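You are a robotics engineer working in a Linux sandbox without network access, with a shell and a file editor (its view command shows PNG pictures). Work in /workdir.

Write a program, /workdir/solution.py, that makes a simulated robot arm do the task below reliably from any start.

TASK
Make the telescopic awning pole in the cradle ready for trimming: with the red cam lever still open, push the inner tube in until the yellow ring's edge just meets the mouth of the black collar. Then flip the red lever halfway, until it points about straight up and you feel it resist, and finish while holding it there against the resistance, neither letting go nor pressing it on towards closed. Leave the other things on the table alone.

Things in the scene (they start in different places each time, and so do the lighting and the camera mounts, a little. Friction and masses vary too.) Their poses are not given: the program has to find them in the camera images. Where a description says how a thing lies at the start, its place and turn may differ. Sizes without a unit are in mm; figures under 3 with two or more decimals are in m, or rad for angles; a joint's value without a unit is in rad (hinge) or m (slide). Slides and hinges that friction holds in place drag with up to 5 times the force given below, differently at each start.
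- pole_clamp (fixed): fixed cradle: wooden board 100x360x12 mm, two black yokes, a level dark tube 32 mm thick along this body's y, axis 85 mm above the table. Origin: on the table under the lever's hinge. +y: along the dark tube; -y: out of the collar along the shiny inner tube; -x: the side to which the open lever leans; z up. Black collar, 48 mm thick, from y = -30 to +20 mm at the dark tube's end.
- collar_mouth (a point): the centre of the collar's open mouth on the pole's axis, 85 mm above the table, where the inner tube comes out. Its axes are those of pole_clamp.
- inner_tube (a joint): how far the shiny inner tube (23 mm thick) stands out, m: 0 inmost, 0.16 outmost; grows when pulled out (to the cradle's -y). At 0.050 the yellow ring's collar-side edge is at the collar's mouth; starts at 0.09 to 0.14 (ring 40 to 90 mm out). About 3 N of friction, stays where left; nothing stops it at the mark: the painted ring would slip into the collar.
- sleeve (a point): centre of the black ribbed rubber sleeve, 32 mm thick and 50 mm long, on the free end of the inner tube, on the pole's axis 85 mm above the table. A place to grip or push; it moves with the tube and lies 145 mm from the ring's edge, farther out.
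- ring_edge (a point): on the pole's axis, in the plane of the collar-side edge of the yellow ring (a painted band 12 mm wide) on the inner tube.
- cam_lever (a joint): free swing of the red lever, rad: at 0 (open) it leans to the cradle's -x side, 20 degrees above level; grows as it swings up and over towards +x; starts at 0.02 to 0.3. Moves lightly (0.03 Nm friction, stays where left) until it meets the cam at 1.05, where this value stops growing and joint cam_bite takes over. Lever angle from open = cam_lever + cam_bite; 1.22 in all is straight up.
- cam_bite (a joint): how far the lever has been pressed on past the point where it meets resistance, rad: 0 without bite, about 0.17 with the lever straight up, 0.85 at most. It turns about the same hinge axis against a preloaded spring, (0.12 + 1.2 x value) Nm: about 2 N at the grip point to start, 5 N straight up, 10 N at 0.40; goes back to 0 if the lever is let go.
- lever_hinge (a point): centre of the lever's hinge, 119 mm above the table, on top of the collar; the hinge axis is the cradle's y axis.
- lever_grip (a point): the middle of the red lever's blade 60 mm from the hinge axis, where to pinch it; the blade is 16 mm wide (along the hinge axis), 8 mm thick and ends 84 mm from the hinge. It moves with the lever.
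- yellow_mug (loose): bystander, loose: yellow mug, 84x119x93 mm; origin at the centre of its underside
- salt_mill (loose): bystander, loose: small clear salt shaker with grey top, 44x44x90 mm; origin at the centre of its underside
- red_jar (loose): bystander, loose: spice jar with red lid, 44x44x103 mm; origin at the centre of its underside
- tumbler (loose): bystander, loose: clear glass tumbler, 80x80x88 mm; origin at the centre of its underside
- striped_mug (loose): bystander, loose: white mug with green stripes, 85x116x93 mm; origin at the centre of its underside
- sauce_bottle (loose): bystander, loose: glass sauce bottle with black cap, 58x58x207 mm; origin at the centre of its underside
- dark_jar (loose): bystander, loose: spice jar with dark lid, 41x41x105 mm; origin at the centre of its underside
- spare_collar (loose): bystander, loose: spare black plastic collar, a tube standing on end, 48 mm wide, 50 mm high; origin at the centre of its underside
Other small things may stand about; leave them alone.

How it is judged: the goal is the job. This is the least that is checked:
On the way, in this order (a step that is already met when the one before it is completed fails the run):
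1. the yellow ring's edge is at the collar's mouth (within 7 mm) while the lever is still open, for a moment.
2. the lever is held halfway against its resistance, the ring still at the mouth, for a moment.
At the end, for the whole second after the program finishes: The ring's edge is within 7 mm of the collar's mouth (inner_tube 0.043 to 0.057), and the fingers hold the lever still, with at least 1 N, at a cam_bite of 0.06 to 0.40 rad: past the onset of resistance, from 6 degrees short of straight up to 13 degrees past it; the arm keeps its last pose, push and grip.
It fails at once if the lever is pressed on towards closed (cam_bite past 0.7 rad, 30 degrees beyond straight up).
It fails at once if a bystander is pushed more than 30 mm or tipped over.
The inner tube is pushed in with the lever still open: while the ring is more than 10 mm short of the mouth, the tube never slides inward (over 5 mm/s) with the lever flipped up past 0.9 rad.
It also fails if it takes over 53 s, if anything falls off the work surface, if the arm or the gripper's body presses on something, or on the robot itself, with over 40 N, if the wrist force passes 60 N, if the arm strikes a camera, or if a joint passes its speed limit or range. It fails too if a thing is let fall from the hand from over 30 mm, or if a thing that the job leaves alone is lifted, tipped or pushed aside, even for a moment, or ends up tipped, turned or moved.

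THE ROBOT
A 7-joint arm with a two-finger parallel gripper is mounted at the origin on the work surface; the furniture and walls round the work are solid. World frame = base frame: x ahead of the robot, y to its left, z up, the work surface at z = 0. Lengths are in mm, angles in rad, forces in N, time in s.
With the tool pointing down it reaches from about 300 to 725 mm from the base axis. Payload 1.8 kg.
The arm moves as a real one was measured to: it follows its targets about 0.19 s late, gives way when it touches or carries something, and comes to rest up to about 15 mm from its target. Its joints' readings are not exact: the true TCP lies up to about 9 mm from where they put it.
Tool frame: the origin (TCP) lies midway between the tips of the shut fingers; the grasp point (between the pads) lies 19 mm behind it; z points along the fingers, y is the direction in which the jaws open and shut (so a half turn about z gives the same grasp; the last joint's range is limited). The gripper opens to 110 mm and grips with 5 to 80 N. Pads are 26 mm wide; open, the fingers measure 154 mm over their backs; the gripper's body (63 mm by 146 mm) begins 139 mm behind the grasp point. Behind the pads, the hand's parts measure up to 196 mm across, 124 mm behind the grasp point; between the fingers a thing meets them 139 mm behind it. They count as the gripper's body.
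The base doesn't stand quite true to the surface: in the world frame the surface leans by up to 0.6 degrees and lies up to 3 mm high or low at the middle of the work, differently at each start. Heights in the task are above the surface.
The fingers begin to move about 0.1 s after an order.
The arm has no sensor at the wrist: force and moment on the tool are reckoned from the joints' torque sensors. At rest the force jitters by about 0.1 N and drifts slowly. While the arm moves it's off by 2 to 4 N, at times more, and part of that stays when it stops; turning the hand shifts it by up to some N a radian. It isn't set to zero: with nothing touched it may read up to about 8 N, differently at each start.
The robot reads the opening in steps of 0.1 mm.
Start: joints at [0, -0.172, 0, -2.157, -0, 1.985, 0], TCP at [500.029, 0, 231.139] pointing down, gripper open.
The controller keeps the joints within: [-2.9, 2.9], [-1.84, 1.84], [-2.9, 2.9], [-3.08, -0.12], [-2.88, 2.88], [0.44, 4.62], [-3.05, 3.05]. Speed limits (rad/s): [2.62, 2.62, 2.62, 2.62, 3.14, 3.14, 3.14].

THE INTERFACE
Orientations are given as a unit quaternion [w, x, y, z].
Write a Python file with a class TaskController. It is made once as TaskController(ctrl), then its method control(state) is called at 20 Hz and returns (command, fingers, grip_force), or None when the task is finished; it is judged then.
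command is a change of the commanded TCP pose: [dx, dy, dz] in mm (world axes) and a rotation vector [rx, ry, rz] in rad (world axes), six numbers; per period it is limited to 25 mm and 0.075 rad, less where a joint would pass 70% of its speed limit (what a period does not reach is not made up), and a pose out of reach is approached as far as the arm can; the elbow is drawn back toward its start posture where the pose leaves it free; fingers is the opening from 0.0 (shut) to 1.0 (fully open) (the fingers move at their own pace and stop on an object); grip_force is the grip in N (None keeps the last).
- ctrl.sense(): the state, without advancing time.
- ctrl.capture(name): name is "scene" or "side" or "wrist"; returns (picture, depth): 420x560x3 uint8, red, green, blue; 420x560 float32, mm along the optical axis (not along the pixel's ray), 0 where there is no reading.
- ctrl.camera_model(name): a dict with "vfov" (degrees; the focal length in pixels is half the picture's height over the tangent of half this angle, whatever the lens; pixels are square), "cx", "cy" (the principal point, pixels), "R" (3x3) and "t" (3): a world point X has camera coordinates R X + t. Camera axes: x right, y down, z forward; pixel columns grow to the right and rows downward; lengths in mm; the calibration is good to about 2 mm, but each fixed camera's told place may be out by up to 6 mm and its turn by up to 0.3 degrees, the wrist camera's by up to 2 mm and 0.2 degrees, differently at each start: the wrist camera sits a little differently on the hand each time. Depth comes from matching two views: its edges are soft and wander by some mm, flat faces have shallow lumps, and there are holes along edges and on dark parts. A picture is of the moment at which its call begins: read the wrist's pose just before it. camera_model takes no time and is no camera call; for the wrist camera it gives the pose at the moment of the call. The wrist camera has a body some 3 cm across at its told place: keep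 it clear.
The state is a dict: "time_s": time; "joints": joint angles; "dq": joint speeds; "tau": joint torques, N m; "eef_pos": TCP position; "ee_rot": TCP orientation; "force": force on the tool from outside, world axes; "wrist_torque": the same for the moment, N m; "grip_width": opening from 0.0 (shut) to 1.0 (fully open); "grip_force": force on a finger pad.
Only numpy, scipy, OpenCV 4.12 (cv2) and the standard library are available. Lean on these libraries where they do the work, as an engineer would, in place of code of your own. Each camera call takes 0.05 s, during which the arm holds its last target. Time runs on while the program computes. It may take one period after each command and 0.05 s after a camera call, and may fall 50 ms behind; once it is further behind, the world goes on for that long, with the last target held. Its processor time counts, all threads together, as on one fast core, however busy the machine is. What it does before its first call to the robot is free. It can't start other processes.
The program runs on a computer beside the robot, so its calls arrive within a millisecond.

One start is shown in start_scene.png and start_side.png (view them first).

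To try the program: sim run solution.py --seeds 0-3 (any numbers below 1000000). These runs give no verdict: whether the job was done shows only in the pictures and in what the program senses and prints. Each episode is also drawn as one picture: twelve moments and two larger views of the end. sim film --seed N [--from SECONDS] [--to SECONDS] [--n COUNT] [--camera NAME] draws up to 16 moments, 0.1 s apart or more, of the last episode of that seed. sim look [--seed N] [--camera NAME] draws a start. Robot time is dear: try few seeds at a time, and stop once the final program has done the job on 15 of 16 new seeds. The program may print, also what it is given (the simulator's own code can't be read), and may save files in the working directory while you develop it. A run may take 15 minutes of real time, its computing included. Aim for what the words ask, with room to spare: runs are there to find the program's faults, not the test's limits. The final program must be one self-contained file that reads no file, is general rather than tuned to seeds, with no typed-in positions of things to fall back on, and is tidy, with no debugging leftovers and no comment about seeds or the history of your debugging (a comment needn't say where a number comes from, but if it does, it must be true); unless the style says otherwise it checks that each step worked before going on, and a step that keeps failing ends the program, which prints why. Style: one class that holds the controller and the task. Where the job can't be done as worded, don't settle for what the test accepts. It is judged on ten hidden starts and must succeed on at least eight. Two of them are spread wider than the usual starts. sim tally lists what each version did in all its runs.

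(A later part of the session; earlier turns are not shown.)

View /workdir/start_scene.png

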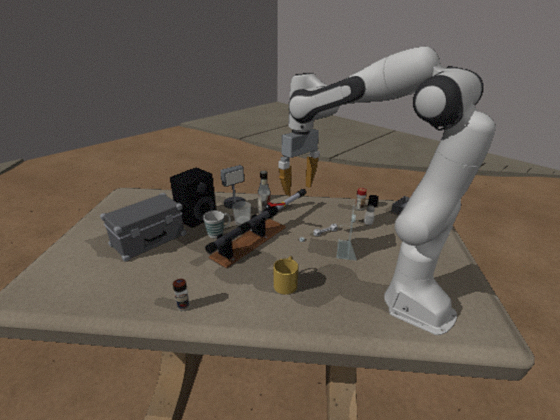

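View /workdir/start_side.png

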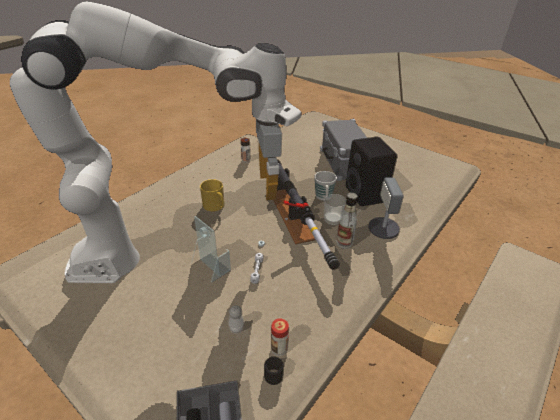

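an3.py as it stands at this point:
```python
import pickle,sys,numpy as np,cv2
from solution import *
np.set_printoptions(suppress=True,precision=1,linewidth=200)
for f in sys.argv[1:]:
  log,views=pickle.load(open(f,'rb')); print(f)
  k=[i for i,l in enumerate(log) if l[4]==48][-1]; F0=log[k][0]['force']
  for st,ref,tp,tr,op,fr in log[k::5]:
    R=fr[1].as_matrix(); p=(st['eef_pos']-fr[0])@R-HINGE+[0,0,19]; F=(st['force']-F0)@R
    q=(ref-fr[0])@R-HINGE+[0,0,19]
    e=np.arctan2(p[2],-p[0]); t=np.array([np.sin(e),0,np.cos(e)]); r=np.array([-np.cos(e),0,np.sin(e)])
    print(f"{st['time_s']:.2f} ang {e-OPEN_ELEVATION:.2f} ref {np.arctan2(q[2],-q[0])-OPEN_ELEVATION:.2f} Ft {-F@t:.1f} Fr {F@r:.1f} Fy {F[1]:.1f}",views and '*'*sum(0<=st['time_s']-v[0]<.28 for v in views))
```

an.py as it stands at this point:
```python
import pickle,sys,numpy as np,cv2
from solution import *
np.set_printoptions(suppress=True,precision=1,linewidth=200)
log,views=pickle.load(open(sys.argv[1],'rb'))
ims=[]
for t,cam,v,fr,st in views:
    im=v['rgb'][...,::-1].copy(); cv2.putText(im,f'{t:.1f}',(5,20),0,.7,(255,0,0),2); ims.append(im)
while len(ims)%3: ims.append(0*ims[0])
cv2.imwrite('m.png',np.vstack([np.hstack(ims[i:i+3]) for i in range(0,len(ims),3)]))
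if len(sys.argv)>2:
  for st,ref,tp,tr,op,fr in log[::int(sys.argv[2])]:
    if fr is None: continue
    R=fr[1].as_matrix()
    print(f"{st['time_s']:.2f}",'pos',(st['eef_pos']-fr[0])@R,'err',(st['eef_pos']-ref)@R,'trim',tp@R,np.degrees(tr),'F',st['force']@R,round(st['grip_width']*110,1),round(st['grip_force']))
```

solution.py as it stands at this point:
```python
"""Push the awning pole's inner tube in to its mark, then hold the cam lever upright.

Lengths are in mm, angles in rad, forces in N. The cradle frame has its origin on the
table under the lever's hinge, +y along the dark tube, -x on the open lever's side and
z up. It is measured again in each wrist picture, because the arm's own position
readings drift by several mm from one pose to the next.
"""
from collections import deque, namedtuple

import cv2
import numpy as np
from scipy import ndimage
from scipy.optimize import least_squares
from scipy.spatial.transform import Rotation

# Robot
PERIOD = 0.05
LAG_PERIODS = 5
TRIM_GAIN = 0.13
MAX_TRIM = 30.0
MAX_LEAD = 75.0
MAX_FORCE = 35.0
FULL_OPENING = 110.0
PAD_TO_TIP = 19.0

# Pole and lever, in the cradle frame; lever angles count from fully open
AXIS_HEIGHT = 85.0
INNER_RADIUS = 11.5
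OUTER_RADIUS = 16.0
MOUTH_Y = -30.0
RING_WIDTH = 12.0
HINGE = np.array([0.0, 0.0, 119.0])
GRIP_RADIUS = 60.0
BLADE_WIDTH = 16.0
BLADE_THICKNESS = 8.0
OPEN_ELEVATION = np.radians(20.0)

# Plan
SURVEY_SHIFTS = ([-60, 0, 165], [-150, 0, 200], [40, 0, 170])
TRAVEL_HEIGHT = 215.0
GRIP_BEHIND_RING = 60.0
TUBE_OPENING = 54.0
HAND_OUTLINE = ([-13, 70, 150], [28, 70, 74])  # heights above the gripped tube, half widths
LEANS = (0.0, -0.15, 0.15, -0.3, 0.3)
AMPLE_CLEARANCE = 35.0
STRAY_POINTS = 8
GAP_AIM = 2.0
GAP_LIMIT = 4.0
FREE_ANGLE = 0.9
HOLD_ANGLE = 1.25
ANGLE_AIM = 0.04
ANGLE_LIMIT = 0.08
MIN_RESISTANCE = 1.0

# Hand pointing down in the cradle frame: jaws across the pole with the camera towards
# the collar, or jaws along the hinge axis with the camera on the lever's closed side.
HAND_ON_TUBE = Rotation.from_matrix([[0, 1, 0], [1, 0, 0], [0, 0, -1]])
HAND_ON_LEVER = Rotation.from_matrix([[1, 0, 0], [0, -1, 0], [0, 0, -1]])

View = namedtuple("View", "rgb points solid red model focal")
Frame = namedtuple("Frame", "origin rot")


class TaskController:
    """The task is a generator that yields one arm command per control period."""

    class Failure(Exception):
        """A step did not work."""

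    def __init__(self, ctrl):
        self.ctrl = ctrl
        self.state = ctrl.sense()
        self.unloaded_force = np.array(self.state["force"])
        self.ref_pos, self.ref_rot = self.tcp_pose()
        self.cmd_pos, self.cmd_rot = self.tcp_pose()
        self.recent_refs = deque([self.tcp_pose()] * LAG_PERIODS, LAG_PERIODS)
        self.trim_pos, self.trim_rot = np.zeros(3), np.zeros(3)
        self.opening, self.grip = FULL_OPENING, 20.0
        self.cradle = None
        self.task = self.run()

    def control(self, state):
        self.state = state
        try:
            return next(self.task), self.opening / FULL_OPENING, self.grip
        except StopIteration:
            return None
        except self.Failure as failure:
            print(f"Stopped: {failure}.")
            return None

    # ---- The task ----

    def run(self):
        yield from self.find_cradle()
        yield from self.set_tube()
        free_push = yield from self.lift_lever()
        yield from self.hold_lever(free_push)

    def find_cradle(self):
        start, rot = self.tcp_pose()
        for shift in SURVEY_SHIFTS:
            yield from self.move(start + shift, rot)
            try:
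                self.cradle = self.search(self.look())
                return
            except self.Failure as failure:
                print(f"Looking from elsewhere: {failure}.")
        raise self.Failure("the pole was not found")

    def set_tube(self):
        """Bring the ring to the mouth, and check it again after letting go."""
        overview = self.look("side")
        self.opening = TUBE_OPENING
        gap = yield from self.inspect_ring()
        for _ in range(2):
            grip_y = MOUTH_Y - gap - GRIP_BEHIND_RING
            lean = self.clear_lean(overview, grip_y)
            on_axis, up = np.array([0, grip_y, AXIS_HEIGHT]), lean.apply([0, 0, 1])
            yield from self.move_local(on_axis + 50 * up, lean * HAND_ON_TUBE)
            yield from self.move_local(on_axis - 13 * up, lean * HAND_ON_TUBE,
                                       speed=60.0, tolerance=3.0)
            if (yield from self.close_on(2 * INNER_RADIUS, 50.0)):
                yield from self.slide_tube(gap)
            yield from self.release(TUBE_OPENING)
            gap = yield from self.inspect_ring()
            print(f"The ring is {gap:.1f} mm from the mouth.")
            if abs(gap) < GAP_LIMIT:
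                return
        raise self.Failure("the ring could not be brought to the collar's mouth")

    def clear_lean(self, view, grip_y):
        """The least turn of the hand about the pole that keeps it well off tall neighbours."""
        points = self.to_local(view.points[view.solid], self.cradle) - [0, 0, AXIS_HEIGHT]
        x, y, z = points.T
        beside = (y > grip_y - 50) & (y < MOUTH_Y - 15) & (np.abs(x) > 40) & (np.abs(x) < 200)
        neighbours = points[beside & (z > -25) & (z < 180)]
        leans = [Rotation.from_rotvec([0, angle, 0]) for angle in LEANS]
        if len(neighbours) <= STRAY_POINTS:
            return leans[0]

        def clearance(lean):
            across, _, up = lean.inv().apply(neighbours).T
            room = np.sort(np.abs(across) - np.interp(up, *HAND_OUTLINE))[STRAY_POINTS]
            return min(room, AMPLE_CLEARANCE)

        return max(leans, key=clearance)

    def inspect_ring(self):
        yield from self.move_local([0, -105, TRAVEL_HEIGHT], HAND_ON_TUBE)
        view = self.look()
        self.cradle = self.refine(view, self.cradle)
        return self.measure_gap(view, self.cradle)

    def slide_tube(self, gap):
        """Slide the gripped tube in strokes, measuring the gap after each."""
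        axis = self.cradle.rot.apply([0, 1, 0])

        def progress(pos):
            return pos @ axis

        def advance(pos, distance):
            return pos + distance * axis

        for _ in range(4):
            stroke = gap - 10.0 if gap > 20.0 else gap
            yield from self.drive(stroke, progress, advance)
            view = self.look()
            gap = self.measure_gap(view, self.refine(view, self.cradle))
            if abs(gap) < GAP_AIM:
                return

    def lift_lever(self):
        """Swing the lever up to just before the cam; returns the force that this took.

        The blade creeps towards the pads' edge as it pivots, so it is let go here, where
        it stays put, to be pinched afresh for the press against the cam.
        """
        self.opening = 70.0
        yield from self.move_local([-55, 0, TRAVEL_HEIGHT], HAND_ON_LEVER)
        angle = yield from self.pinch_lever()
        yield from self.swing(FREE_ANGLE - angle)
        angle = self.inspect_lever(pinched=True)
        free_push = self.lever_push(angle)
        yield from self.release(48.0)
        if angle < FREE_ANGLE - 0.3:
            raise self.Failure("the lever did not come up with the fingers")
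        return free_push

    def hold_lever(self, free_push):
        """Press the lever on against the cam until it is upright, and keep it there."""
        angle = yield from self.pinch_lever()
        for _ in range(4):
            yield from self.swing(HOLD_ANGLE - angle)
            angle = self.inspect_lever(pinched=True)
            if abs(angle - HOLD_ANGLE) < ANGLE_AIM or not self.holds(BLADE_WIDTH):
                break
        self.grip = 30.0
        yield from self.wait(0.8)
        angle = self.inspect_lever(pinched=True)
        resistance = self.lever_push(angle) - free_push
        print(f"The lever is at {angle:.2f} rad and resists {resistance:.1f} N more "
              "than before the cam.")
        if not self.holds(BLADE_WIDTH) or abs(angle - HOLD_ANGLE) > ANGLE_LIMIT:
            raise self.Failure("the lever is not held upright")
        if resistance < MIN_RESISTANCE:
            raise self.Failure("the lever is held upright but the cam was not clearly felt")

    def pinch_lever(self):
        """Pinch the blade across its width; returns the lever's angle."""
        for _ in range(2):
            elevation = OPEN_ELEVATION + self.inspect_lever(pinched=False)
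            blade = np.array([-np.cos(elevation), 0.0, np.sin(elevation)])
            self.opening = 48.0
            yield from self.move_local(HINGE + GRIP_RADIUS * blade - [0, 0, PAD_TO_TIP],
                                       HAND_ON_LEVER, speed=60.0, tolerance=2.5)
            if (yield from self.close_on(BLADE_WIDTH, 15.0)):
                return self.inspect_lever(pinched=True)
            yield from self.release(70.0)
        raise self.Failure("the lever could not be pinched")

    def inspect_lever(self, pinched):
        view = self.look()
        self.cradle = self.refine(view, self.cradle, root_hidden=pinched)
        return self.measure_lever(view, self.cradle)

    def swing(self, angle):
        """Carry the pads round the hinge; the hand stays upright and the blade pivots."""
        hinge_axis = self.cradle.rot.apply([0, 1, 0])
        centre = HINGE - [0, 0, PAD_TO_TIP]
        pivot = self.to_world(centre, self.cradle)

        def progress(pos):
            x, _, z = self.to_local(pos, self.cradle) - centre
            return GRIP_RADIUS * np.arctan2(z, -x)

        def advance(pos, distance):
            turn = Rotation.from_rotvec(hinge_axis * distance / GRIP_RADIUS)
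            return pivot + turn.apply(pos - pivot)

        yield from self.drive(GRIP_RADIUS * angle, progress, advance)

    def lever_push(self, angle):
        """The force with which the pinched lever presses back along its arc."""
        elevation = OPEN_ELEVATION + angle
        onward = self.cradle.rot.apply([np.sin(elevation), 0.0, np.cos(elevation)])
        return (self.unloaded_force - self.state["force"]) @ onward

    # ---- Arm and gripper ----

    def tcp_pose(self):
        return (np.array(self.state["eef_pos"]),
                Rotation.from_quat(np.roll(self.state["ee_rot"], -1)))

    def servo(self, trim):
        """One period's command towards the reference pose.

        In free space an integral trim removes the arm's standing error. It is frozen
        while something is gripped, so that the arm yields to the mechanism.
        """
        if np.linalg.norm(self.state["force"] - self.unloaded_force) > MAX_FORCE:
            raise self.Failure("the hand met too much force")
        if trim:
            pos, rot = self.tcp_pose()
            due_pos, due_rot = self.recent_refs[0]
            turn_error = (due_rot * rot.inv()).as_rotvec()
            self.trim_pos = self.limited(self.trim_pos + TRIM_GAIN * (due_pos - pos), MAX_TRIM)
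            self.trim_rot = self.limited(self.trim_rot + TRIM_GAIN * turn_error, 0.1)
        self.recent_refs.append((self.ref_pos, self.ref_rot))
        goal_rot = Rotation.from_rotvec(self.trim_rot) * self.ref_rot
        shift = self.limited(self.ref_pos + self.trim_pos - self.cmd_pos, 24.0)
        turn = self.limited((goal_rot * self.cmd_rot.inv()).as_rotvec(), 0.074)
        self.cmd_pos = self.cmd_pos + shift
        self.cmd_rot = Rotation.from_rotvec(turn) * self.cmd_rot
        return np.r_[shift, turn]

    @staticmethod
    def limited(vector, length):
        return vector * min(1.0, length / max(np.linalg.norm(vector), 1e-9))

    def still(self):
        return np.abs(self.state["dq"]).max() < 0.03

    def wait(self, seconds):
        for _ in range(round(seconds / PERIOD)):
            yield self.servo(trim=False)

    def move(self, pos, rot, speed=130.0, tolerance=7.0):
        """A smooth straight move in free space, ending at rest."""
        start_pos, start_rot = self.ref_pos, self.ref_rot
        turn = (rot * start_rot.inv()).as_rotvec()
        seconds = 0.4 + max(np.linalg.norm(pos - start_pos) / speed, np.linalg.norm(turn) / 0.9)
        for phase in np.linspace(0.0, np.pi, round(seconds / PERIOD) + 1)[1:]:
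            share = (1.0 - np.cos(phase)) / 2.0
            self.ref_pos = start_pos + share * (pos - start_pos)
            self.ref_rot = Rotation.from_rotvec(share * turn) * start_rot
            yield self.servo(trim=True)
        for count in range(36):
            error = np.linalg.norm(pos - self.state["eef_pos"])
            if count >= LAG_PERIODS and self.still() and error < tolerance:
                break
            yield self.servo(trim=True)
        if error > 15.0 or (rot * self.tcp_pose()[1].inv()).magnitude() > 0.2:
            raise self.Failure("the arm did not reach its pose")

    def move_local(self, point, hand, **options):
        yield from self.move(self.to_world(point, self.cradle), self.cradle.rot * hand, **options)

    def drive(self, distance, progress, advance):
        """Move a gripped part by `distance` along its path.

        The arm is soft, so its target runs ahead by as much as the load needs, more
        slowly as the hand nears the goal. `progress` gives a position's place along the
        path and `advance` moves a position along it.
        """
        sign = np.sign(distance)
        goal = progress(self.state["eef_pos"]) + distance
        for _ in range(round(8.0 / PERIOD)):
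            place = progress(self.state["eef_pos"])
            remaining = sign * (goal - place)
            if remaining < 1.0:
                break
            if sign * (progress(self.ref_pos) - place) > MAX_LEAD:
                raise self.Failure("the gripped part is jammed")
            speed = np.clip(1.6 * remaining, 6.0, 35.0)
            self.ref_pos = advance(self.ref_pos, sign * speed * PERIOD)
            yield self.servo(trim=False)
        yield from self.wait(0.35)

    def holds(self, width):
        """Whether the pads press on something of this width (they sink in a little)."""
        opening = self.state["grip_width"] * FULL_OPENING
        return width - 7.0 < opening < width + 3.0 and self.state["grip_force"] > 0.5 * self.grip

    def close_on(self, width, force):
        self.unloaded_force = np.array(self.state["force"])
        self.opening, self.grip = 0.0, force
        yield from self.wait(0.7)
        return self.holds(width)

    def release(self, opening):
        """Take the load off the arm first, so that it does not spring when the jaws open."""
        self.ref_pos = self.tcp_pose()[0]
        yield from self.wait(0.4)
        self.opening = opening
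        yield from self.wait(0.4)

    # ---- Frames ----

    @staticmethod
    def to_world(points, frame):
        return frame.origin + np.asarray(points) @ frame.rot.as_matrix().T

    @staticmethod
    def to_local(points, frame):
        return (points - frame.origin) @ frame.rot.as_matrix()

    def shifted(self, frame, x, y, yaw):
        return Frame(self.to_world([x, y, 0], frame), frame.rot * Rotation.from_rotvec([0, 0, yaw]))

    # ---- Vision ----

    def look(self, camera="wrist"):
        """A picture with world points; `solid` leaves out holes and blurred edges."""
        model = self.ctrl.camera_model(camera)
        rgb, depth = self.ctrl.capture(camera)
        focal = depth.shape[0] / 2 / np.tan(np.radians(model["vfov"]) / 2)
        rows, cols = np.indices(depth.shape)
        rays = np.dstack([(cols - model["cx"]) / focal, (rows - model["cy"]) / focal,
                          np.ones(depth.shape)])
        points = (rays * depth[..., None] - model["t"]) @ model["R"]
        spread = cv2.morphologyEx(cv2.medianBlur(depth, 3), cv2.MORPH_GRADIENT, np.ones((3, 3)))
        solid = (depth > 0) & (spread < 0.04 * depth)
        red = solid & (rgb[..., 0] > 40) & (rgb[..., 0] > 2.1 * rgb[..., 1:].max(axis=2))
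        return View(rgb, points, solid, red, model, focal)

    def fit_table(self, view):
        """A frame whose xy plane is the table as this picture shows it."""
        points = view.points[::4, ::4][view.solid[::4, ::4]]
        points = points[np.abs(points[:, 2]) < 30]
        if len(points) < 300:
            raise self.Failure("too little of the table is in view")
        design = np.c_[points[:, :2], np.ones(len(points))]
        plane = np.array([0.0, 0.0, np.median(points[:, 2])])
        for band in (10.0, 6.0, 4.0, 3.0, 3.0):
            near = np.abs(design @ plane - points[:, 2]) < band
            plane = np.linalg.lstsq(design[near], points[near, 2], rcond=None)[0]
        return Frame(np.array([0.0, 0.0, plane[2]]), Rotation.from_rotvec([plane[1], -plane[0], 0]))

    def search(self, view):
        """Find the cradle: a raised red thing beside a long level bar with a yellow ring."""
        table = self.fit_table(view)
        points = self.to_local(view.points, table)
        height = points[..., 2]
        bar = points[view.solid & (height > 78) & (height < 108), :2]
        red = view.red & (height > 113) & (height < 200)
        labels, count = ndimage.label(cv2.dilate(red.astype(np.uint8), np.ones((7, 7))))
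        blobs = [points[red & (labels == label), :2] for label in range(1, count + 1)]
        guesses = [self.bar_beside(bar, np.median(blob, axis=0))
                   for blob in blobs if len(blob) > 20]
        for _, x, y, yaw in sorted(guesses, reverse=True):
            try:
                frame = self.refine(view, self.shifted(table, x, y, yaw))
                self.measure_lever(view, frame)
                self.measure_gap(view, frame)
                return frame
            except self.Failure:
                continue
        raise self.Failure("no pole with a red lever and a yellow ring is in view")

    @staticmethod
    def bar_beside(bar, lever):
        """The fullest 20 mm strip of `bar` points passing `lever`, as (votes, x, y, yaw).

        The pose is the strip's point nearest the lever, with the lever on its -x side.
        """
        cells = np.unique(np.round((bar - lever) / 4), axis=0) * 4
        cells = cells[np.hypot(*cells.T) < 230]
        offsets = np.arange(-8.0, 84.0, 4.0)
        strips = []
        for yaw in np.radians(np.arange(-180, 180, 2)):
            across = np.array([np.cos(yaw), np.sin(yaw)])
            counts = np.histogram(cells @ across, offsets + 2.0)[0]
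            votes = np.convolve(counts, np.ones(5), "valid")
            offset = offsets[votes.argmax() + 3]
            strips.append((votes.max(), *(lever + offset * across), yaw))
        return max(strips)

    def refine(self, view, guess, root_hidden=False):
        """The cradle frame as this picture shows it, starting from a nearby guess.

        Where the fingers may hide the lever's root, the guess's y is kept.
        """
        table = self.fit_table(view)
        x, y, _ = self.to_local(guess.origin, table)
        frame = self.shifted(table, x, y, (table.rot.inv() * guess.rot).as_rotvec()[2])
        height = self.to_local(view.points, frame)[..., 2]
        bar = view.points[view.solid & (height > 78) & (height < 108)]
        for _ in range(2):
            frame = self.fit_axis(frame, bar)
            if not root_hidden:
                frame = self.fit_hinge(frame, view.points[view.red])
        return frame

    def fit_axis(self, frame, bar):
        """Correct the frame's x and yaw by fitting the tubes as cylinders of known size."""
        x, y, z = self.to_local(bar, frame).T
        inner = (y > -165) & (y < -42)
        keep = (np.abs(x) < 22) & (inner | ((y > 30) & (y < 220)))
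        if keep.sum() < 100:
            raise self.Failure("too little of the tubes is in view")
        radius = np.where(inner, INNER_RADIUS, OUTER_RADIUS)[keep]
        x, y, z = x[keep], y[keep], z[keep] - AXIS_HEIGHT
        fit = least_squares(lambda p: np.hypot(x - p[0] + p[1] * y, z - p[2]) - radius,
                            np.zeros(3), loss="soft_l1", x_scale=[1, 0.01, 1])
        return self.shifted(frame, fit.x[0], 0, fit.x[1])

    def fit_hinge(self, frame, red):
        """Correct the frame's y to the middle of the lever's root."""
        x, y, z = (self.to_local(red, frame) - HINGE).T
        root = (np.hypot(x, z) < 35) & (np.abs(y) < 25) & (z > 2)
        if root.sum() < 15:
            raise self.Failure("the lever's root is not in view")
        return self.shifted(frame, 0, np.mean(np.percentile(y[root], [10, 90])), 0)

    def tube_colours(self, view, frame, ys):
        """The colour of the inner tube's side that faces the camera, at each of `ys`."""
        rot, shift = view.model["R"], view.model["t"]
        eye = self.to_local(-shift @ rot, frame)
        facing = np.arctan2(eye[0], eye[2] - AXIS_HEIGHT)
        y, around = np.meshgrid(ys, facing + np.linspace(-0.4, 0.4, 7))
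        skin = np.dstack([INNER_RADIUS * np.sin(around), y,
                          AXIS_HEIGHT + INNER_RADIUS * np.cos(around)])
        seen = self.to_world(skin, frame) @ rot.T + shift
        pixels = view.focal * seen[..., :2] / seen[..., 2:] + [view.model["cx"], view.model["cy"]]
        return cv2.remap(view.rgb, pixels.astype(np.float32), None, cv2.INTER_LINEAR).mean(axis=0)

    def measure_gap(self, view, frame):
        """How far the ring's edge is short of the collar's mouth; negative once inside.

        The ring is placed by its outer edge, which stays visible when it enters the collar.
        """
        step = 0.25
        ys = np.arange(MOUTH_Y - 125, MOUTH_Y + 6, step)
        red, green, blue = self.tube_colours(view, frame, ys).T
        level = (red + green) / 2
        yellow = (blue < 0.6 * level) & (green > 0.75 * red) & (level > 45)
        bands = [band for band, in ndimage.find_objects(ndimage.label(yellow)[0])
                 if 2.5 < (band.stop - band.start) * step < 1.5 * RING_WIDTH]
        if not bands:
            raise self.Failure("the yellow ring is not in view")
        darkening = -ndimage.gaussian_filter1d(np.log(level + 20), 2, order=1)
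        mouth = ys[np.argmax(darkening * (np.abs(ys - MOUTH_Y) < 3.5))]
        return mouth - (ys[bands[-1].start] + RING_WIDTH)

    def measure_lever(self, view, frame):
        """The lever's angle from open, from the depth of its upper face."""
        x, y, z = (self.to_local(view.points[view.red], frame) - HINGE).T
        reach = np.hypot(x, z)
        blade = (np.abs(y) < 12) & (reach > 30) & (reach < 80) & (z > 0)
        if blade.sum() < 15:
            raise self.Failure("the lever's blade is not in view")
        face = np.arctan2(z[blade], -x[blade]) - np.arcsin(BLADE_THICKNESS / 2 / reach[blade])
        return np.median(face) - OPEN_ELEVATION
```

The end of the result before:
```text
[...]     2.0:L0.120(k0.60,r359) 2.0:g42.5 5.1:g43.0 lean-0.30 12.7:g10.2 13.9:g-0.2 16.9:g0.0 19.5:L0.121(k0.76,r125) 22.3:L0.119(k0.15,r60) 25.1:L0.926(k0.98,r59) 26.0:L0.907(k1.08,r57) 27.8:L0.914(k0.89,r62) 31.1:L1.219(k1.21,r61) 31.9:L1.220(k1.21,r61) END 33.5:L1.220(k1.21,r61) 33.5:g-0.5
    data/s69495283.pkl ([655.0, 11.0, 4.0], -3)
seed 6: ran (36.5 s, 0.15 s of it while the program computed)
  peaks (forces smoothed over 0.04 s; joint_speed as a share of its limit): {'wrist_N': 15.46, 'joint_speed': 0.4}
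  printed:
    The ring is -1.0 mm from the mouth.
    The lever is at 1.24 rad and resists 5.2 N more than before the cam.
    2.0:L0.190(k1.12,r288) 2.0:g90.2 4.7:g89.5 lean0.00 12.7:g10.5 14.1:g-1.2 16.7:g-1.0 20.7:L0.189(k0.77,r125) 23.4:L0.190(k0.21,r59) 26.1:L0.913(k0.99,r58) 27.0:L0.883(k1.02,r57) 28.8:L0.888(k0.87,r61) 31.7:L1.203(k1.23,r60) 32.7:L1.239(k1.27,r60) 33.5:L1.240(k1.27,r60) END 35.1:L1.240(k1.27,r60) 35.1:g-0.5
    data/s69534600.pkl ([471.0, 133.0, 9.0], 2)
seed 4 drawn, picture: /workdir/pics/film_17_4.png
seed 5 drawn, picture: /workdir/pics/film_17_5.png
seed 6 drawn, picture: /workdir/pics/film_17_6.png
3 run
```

```bash
cd /workdir; sed -i 's/MOUTH_Y - 125, MOUTH_Y + 6/MOUTH_Y - 130, MOUTH_Y + 6/' solution.py; sim run solution.py --seeds 100-107
```

```text
seed 100: ran (34.25 s, 0.3 s of it while the program computed)
  peaks (forces smoothed over 0.04 s; joint_speed as a share of its limit): {'wrist_N': 12.93, 'joint_speed': 0.4}
  printed:
    The ring is -0.2 mm from the mouth.
    The lever is at 1.21 rad and resists 2.1 N more than before the cam.
seed 101: ran (33.6 s, 0.3 s of it while the program computed)
  peaks (forces smoothed over 0.04 s; joint_speed as a share of its limit): {'wrist_N': 13.82, 'joint_speed': 0.4}
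  printed:
    The ring is -0.5 mm from the mouth.
    The lever is at 1.24 rad and resists 4.8 N more than before the cam.
seed 102: ran (33.61 s, 0.16 s of it while the program computed)
  peaks (forces smoothed over 0.04 s; joint_speed as a share of its limit): {'wrist_N': 13.93, 'joint_speed': 0.39}
  printed:
    The ring is -0.8 mm from the mouth.
    The lever is at 1.22 rad and resists 2.9 N more than before the cam.
seed 103: ran (32.91 s, 0.21 s of it while the program computed)
  peaks (forces smoothed over 0.04 s; joint_speed as a share of its limit): {'wrist_N': 12.57, 'joint_speed': 0.41}
  printed:
    The ring is -0.2 mm from the mouth.
    The lever is at 1.21 rad and resists 2.8 N more than before the cam.
seed 104: ran (33.59 s, 0.09 s of it while the program computed)
  peaks (forces smoothed over 0.04 s; joint_speed as a share of its limit): {'wrist_N': 13.48, 'joint_speed': 0.41}
  printed:
    The ring is -0.5 mm from the mouth.
    The lever is at 1.25 rad and resists 6.0 N more than before the cam.
seed 105: ran (33.21 s, 0.11 s of it while the program computed)
  peaks (forces smoothed over 0.04 s; joint_speed as a share of its limit): {'wrist_N': 13.01, 'joint_speed': 0.4}
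  printed:
    The ring is -0.5 mm from the mouth.
    The lever is at 1.21 rad and resists 0.5 N more than before the cam.
    Stopped: the lever is held upright but the cam was not clearly felt.
seed 106: ran (26.86 s, 0.11 s of it while the program computed)
  peaks (forces smoothed over 0.04 s; joint_speed as a share of its limit): {'wrist_N': 9.71, 'joint_speed': 0.41}
  printed:
    The ring is -0.5 mm from the mouth.
    Stopped: the lever's blade is not in view.
seed 107: ran (33.48 s, 0.18 s of it while the program computed)
  peaks (forces smoothed over 0.04 s; joint_speed as a share of its limit): {'wrist_N': 12.81, 'joint_speed': 0.4}
  printed:
    The ring is -0.2 mm from the mouth.
    The lever is at 1.21 rad and resists 5.4 N more than before the cam.
seed 100 drawn, picture: /workdir/pics/film_25_100.png
seed 101 drawn, picture: /workdir/pics/film_25_101.png
seed 102 drawn, picture: /workdir/pics/film_25_102.png
seed 103 drawn, picture: /workdir/pics/film_25_103.png
seed 104 drawn, picture: /workdir/pics/film_25_104.png
seed 105 drawn, picture: /workdir/pics/film_25_105.png
seed 106 drawn, picture: /workdir/pics/film_25_106.png
seed 107 drawn, picture: /workdir/pics/film_25_107.png
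8 run
```

```bash
cd /workdir; cat solution.py devtail.py > dev.py; sim run dev.py --seeds 105-106 | tee o.txt; f=($(grep -o 'data/s[0-9]*.pkl' o.txt)); python3 an3.py ${f[0]} ${f[1]}; python3 an.py ${f[1]}
```

View /workdir/m.png

```text
seed 105: ran (33.2 s, 0.05 s of it while the program computed)
  peaks (forces smoothed over 0.04 s; joint_speed as a share of its limit): {'wrist_N': 13.1, 'joint_speed': 0.4}
  printed:
    The ring is -1.0 mm from the mouth.
    The lever is at 1.22 rad and resists 0.6 N more than before the cam.
    Stopped: the lever is held upright but the cam was not clearly felt.
    2.0:L0.079(k1.16,r290) 2.0:g60.0 4.3:g60.0 lean0.00 11.6:g10.2 12.9:g-0.8 15.6:g-1.0 19.6:L0.079(k0.77,r123) 22.4:L0.080(k0.10,r59) 25.4:L0.896(k0.97,r58) 26.2:L0.864(k1.00,r56) 28.1:L0.867(k0.85,r61) 31.0:L1.215(k1.23,r60) 31.9:L1.218(k1.23,r60)
    data/s70988595.pkl ([478.0, 44.0, 7.0], -18)
seed 106: ran (26.8 s, 0.05 s of it while the program computed)
  peaks (forces smoothed over 0.04 s; joint_speed as a share of its limit): {'wrist_N': 9.72, 'joint_speed': 0.41}
  printed:
    The ring is -0.2 mm from the mouth.
    Stopped: the lever's blade is not in view.
    2.0:L0.057(k0.86,r314) 2.0:g88.2 4.6:g87.8 lean0.00 12.2:g11.0 13.6:g-0.5 16.1:g-0.2 18.8:L0.059(k0.75,r127) 21.6:L0.065(k0.09,r58) 24.6:L0.862(k0.95,r58)
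    data/s70893537.pkl ([597.0, 109.0, 5.0], -17)
seed 105 drawn, picture: /workdir/pics/film_27_105.png
seed 106 drawn, picture: /workdir/pics/film_27_106.png
2 run
data/s70988595.pkl
27.30 ang 0.86 ref 0.86 Ft 0.0 Fr 0.0 Fy 0.0 
27.55 ang 0.85 ref 0.86 Ft 0.1 Fr -1.0 Fy 0.3 
27.80 ang 0.86 ref 0.86 Ft 0.7 Fr 1.0 Fy -0.8 
28.05 ang 0.85 ref 0.89 Ft 0.8 Fr 1.1 Fy -1.0 *
28.35 ang 0.85 ref 1.04 Ft 1.2 Fr 1.5 Fy -0.1 
28.60 ang 0.86 ref 1.18 Ft 3.2 Fr 0.2 Fy 1.2 
28.85 ang 0.91 ref 1.32 Ft 6.1 Fr 2.3 Fy 0.7 
29.10 ang 0.96 ref 1.44 Ft 8.3 Fr 5.3 Fy 0.9 
29.35 ang 1.04 ref 1.53 Ft 8.6 Fr 5.2 Fy -0.5 
29.60 ang 1.13 ref 1.59 Ft 9.1 Fr 7.0 Fy 0.1 
29.85 ang 1.16 ref 1.62 Ft 9.3 Fr 7.4 Fy -0.4 
30.10 ang 1.18 ref 1.65 Ft 9.9 Fr 7.1 Fy 0.2 
30.35 ang 1.20 ref 1.68 Ft 10.8 Fr 7.1 Fy -0.8 
30.60 ang 1.22 ref 1.70 Ft 9.9 Fr 7.2 Fy -0.9 
30.85 ang 1.23 ref 1.70 Ft 10.5 Fr 7.1 Fy -1.4 
31.15 ang 1.23 ref 1.69 Ft 10.5 Fr 7.3 Fy -1.7 *
31.40 ang 1.23 ref 1.69 Ft 10.4 Fr 7.4 Fy -1.5 
31.65 ang 1.23 ref 1.69 Ft 10.6 Fr 7.3 Fy -1.5 
data/s70893537.pkl
25.40 ang 0.97 ref 0.96 Ft 0.0 Fr 0.0 Fy 0.0 *
```

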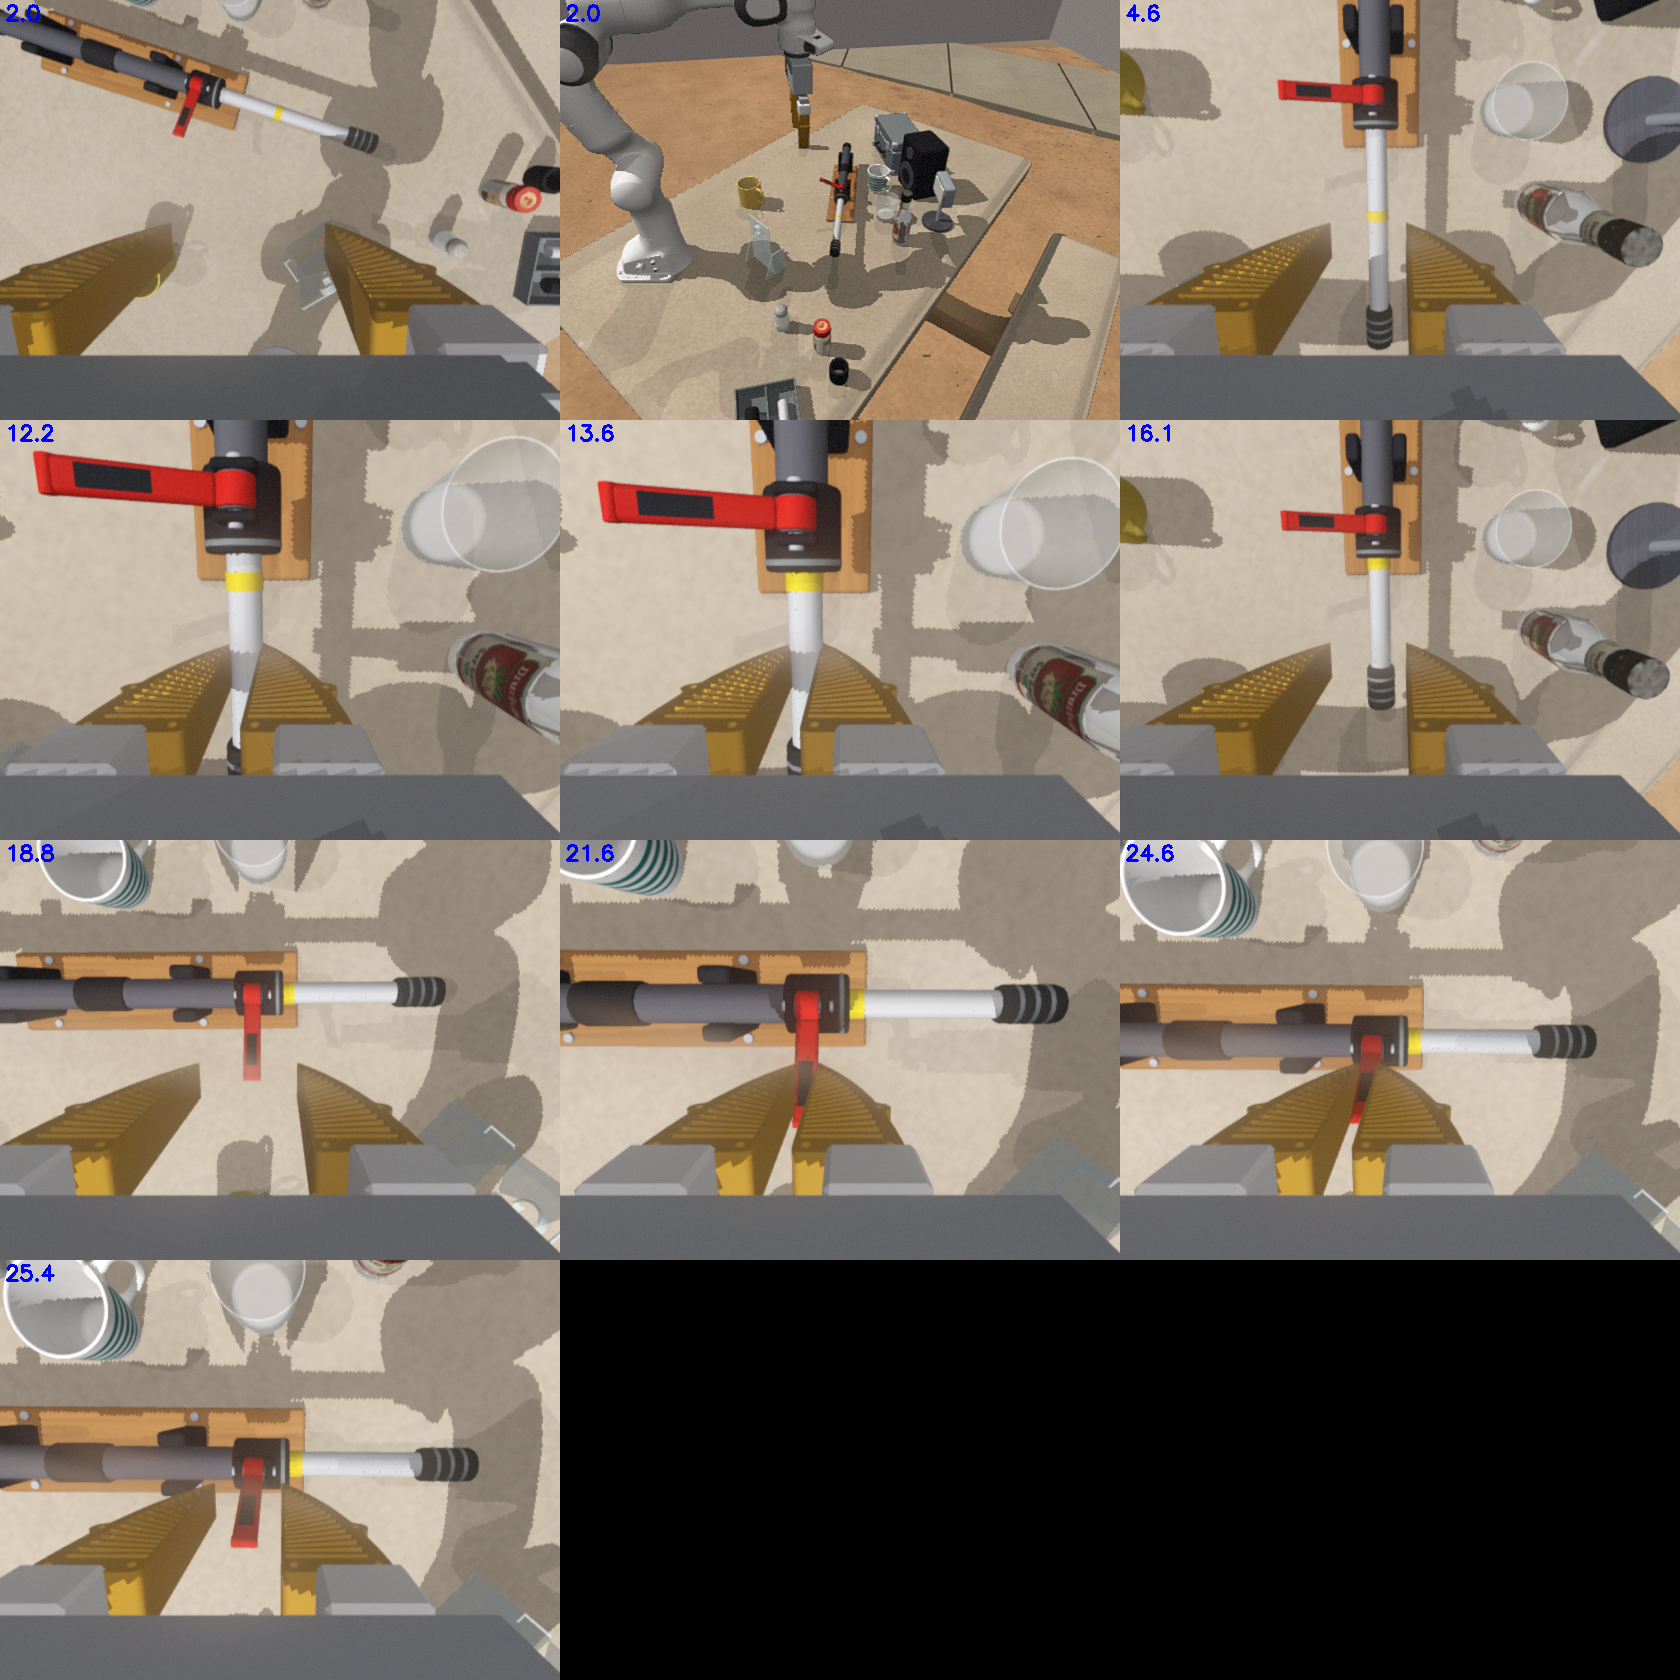

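```bash
cd /workdir; python3 - <<'E'
s=open('solution.py').read()
def rep(a,b):
    global s
    assert a in s,a
    s=s.replace(a,b)
rep('''        red = solid & (rgb[..., 0] > 40) & (rgb[..., 0] > 2.1 * rgb[..., 1:].max(axis=2))
        return View(rgb, points, solid, red, model, focal)
''','''        redness, yellowness = self.tints(rgb)
        red = solid & (redness > 22) & (np.abs(yellowness) < 0.45 * redness)
        return View(rgb, points, solid, red, model, focal)

    @staticmethod
    def tints(rgb):
        """Red minus green and green minus blue: unlike ratios, these survive lens glare."""
        red, green, blue = np.moveaxis(rgb.astype(np.float32), -1, 0)
        return red - green, green - blue
''')
rep('''        red, green, blue = self.tube_colours(view, frame, ys).T
        level = (red + green) / 2
        yellow = (blue < 0.6 * level) & (green > 0.75 * red) & (level > 45)
''','''        colours = self.tube_colours(view, frame, ys)
        redness, yellowness = self.tints(colours)
        yellow = (yellowness > max(30.0, 0.3 * yellowness.max())) & (redness < 0.5 * yellowness)
''')
rep("np.log(level + 20)","np.log(colours[:, 1] + 20)")
rep('''        free_push = yield from self.lift_lever()
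        yield from self.hold_lever(free_push)
''','''        yield from self.lift_lever()
        yield from self.hold_lever()
''')
rep("just before the cam; returns the force that this took.","just before the cam.")
rep('''        angle = self.inspect_lever(pinched=True)
        free_push = self.lever_push(angle)
        yield from self.release(48.0)
        if angle < FREE_ANGLE - 0.3:
            raise self.Failure("the lever did not come up with the fingers")
        return free_push
''','''        yield from self.release(LEVER_OPENING)
        if self.inspect_lever(pinched=False) < FREE_ANGLE - 0.3:
            raise self.Failure("the lever did not come up with the fingers")
''')
rep("self.opening = 48.0","self.opening = LEVER_OPENING")
rep("FREE_ANGLE = 0.9\n","LEVER_OPENING = 48.0\nFREE_ANGLE = 0.9\n")
rep("def hold_lever(self, free_push):","def hold_lever(self):")
rep('''self.lever_push(angle) - free_push
        print(f"The lever is at {angle:.2f} rad and resists {resistance:.1f} N more "
              "than before the cam.")''','''self.lever_push(angle)
        print(f"The lever is at {angle:.2f} rad and resists with {resistance:.1f} N.")''')
rep("the lever is held upright but the cam was not clearly felt","the lever is upright but no resistance is felt")
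rep('"""The force with which the pinched lever presses back along its arc."""','"""The force back along the lever\'s arc: the cam\'s spring plus friction in the pads."""')
rep("MIN_RESISTANCE = 1.0","MIN_RESISTANCE = 3.0"); rep("HOLD_ANGLE = 1.25","HOLD_ANGLE = 1.27")
open('solution.py','w').write(s)
E
cat > off2.py <<'E'
import pickle,glob,numpy as np
from solution import *
T=TaskController.__new__(TaskController)
def mk(v,mode):
    rgb=v['rgb'].astype(float)
    rgb={0:rgb,1:.55*rgb+.45*np.array([255,245,225]),2:.5*rgb,3:rgb*[1.12,1,.85],4:1.35*rgb*[.92,1,1.1]}[mode].clip(0,255).astype('uint8')
    r,y=T.tints(rgb); return View(**{**v,'rgb':rgb,'red':v['solid']&(r>22)&(abs(y)<.45*r)})
n=0
for f in sorted(glob.glob('data/s*.pkl')):
    V=[x for x in pickle.load(open(f,'rb'))[1] if x[2]['model']['vfov']>66]
    dev=np.zeros((5,2)); bad=[]
    for t,_,v,fr,st in V:
        res=[]
        for m in range(5):
            w=mk(v,m); pin=abs(st['grip_width']*110-14)<2
            try:
                g=T.search(w) if fr is None else T.refine(w,Frame(*fr),pin)
                tube=abs(st['grip_width']*110-19.5)<2
                res.append((0 if pin else T.measure_gap(w,g),0 if tube else T.measure_lever(w,g)))
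                dev[m]=np.maximum(dev[m],abs(np.subtract(res[-1],res[0])))
            except T.Failure as e: bad.append((round(t),m,str(e)[:22]))
        if '70893537' in f: print('  ',round(t,1),np.round(res[0],2))
    print(f,dev[1:,0].round(1),dev[1:,1].round(3),bad)
E
python3 off2.py
```

```text
data/s66769851.pkl [0.5 1.  0.5 0.8] [0.001 0.001 0.001 0.   ] []
data/s66779250.pkl [0.5 0.5 0.2 0.5] [0.001 0.001 0.    0.   ] []
data/s66808899.pkl [0.2 0.5 0.2 0.5] [0.001 0.002 0.    0.   ] []
data/s66827327.pkl [0.5 1.  0.5 0.2] [0.001 0.002 0.001 0.001] []
data/s68190974.pkl [0.5 0.8 0.8 0.5] [0.001 0.002 0.001 0.001] []
data/s68192898.pkl [0.2 0.5 0.8 0.5] [0.001 0.002 0.001 0.   ] []
data/s68202029.pkl [0.5 0.8 0.5 0.2] [0.002 0.002 0.001 0.   ] []
data/s68204538.pkl [0.2 0.5 0.8 0.2] [0.001 0.002 0.    0.   ] []
data/s69488211.pkl [0.5 0.5 0.5 0.2] [0.002 0.002 0.001 0.   ] []
data/s69495283.pkl [0.5 0.5 0.8 0.5] [0.001 0.002 0.001 0.   ] []
data/s69534600.pkl [1.  0.5 0.5 0.2] [0.    0.002 0.    0.   ] []
   2.0 [8.9e+01 6.0e-02]
   4.6 [8.875e+01 6.000e-02]
   12.2 [11.25  0.  ]
   13.6 [0. 0.]
   16.1 [0.   0.06]
   18.8 [0.   0.06]
   21.6 [0.   0.07]
   24.6 [0.   0.87]
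   25.4 [-0.25  0.85]
data/s70893537.pkl [0.2 0.5 0.2 0.5] [0.003 0.002 0.001 0.001] []
data/s70988595.pkl [0.5 0.8 0.8 0.2] [0.001 0.001 0.001 0.   ] []
```

```bash
cd /workdir; sim run solution.py --seeds 106 | grep -v drawn; sim run solution.py --seeds 200-207 | grep -v drawn
```

```text
seed 106: ran (33.65 s)
  peaks (forces smoothed over 0.04 s; joint_speed as a share of its limit): {'wrist_N': 13.18, 'joint_speed': 0.41}
  printed:
    The ring is -0.2 mm from the mouth.
    The lever is at 1.26 rad and resists with 12.0 N.
1 run
seed 200: ran (32.44 s, 0.19 s of it while the program computed)
  peaks (forces smoothed over 0.04 s; joint_speed as a share of its limit): {'wrist_N': 13.35, 'joint_speed': 0.41}
  printed:
    The ring is 0.2 mm from the mouth.
    The lever is at 1.23 rad and resists with 12.2 N.
seed 201: ran (36.2 s, 0.3 s of it while the program computed)
  peaks (forces smoothed over 0.04 s; joint_speed as a share of its limit): {'wrist_N': 13.69, 'joint_speed': 0.41}
  printed:
    The ring is 0.0 mm from the mouth.
    The lever is at 1.26 rad and resists with 11.1 N.
seed 202: ran (33.02 s, 0.12 s of it while the program computed)
  peaks (forces smoothed over 0.04 s; joint_speed as a share of its limit): {'wrist_N': 12.99, 'joint_speed': 0.4}
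  printed:
    The ring is -0.5 mm from the mouth.
    The lever is at 1.24 rad and resists with 12.2 N.
seed 203: ran (32.32 s, 0.27 s of it while the program computed)
  peaks (forces smoothed over 0.04 s; joint_speed as a share of its limit): {'wrist_N': 13.5, 'joint_speed': 0.4}
  printed:
    The ring is 0.2 mm from the mouth.
    The lever is at 1.25 rad and resists with 10.2 N.
seed 204: ran (33.4 s, 0.15 s of it while the program computed)
  peaks (forces smoothed over 0.04 s; joint_speed as a share of its limit): {'wrist_N': 12.99, 'joint_speed': 0.41}
  printed:
    The ring is -0.5 mm from the mouth.
    The lever is at 1.26 rad and resists with 12.0 N.
seed 205: ran (34.78 s, 0.23 s of it while the program computed)
  peaks (forces smoothed over 0.04 s; joint_speed as a share of its limit): {'wrist_N': 13.16, 'joint_speed': 0.4}
  printed:
    The ring is -0.5 mm from the mouth.
    The lever is at 1.23 rad and resists with 12.6 N.
seed 206: ran (33.05 s, 0.05 s of it while the program computed)
  peaks (forces smoothed over 0.04 s; joint_speed as a share of its limit): {'wrist_N': 14.62, 'joint_speed': 0.41}
  printed:
    The ring is -0.5 mm from the mouth.
    The lever is at 1.23 rad and resists with 13.0 N.
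seed 207: ran (36.22 s, 0.17 s of it while the program computed)
  peaks (forces smoothed over 0.04 s; joint_speed as a share of its limit): {'wrist_N': 13.88, 'joint_speed': 0.41}
  printed:
    The ring is -0.5 mm from the mouth.
    The lever is at 1.26 rad and resists with 11.0 N.
8 run
```

```bash
cd /workdir; sim run solution.py --seeds 208-215 | grep -v drawn; python3 - <<'E'
import cv2,glob,numpy as np
W=[];S=[]
for s in range(200,216):
    im=cv2.imread(sorted(glob.glob(f'pics/film_*_{s}.png'))[-1])
    w=im[675+130:675+330,170:410]; sd=cv2.resize(im[675+60:675+400,720:1160],(259,200))
    t=np.hstack([w,sd]); cv2.putText(t,str(s),(3,18),0,.6,(255,0,0),2); W.append(t)
cv2.imwrite('m.png',np.vstack([np.hstack(W[i:i+4]) for i in range(0,16,4)]))
E
sim tally solution.py
```

View /workdir/m.png

```text
seed 208: ran (32.74 s, 0.14 s of it while the program computed)
  peaks (forces smoothed over 0.04 s; joint_speed as a share of its limit): {'wrist_N': 13.11, 'joint_speed': 0.4}
  printed:
    The ring is -0.2 mm from the mouth.
    The lever is at 1.23 rad and resists with 12.6 N.
seed 209: ran (33.53 s, 0.18 s of it while the program computed)
  peaks (forces smoothed over 0.04 s; joint_speed as a share of its limit): {'wrist_N': 13.66, 'joint_speed': 0.41}
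  printed:
    The ring is -0.8 mm from the mouth.
    The lever is at 1.27 rad and resists with 12.6 N.
seed 210: ran (34.16 s, 0.16 s of it while the program computed)
  peaks (forces smoothed over 0.04 s; joint_speed as a share of its limit): {'wrist_N': 13.09, 'joint_speed': 0.39}
  printed:
    The ring is -0.5 mm from the mouth.
    The lever is at 1.23 rad and resists with 12.7 N.
seed 211: ran (31.71 s, 0.31 s of it while the program computed)
  peaks (forces smoothed over 0.04 s; joint_speed as a share of its limit): {'wrist_N': 13.77, 'joint_speed': 0.41}
  printed:
    The ring is 0.2 mm from the mouth.
    The lever is at 1.24 rad and resists with 12.6 N.
seed 212: ran (33.61 s, 0.06 s of it while the program computed)
  peaks (forces smoothed over 0.04 s; joint_speed as a share of its limit): {'wrist_N': 13.76, 'joint_speed': 0.4}
  printed:
    The ring is -0.2 mm from the mouth.
    The lever is at 1.23 rad and resists with 11.4 N.
seed 213: ran (32.0 s)
  peaks (forces smoothed over 0.04 s; joint_speed as a share of its limit): {'wrist_N': 13.84, 'joint_speed': 0.41}
  printed:
    The ring is -0.5 mm from the mouth.
    The lever is at 1.26 rad and resists with 13.4 N.
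seed 214: ran (33.3 s, 0.05 s of it while the program computed)
  peaks (forces smoothed over 0.04 s; joint_speed as a share of its limit): {'wrist_N': 13.54, 'joint_speed': 0.42}
  printed:
    The ring is 0.0 mm from the mouth.
    The lever is at 1.24 rad and resists with 14.0 N.
seed 215: ran (32.79 s, 0.09 s of it while the program computed)
  peaks (forces smoothed over 0.04 s; joint_speed as a share of its limit): {'wrist_N': 13.33, 'joint_speed': 0.4}
  printed:
    The ring is -0.2 mm from the mouth.
    The lever is at 1.23 rad and resists with 12.5 N.
8 run
version 1, probe.py: 4 runs, on seeds 0-3; peak wrist force 1 N, highest fall 0 mm, largest shift of a thing to be left alone 0 mm
version 2, dev.py: 2 runs, on seeds 0-1; peak wrist force 16 N, highest fall 0 mm, largest shift of a thing to be left alone 0 mm
version 3, dev.py: 4 runs, on seeds 0-3; peak wrist force 15 N, highest fall 0 mm, largest shift of a thing to be left alone 0 mm
version 4, dev.py: 4 runs, on seeds 2-5; peak wrist force 13 N, highest fall 0 mm, largest shift of a thing to be left alone 0 mm
version 5, dev.py: 3 runs, on seeds 4-6; peak wrist force 16 N, highest fall 0 mm, largest shift of a thing to be left alone 0 mm
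version 6, solution.py: 8 runs, on seeds 100-107; peak wrist force 14 N, highest fall 0 mm, largest shift of a thing to be left alone 0 mm
version 7, dev.py: 2 runs, on seeds 105-106; peak wrist force 13 N, highest fall 0 mm, largest shift of a thing to be left alone 0 mm
version 8, solution.py as it stands: 17 runs, on seeds 106,200-215; peak wrist force 15 N, highest fall 0 mm, largest shift of a thing to be left alone 0 mm
```

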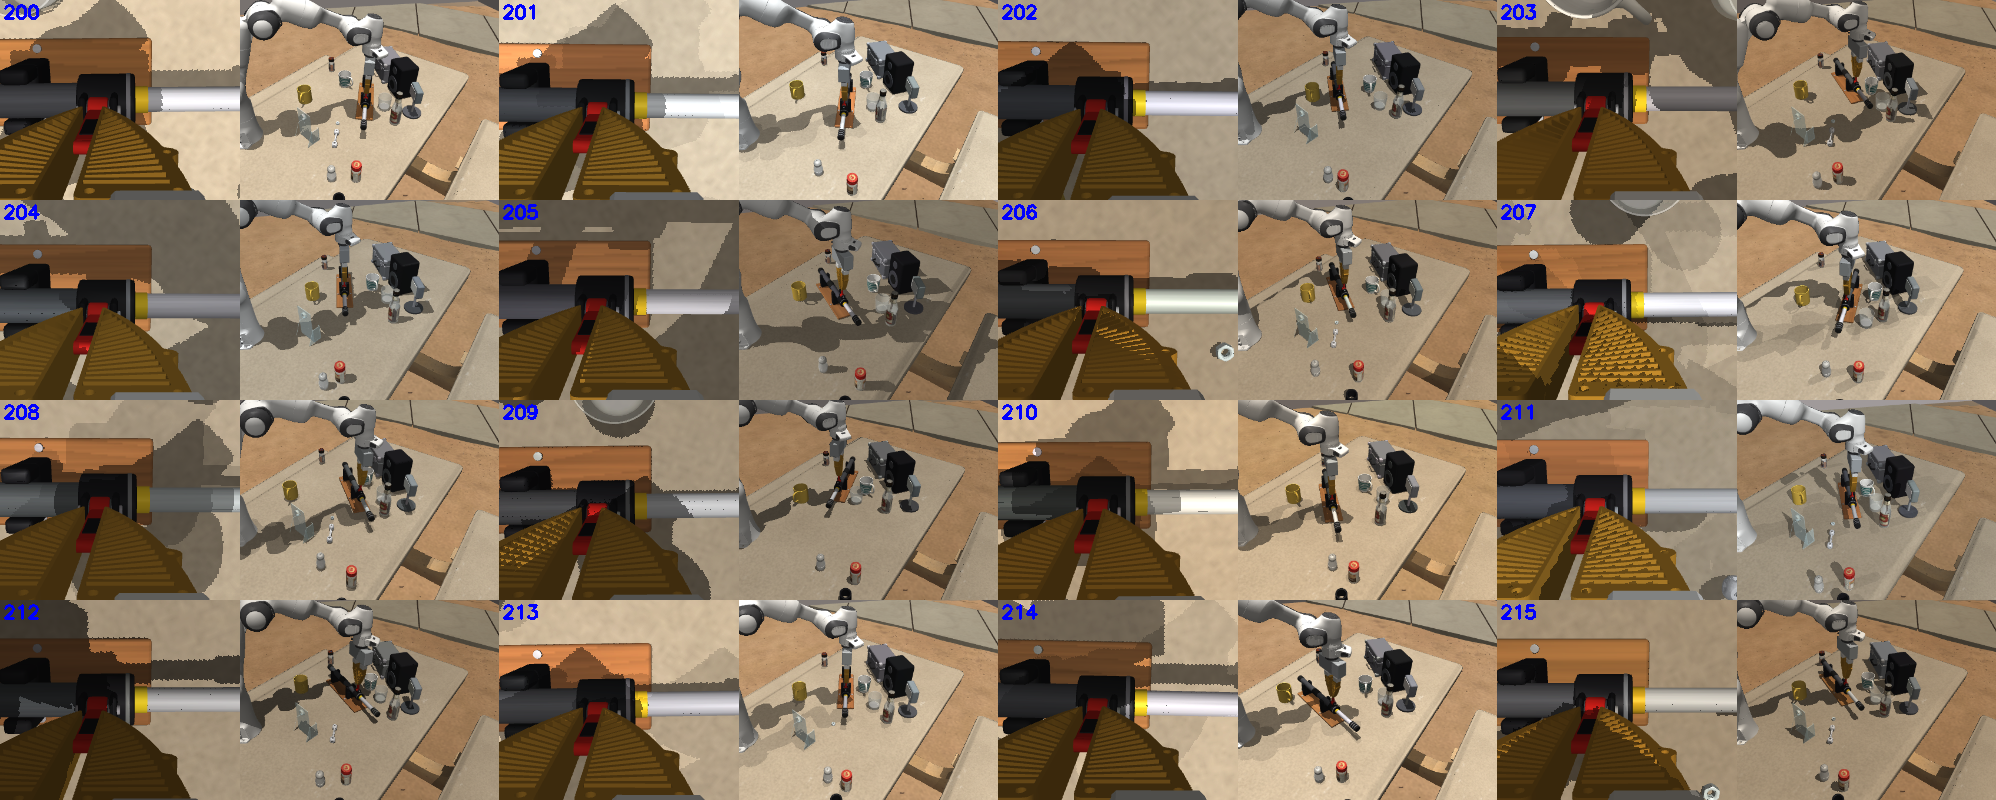

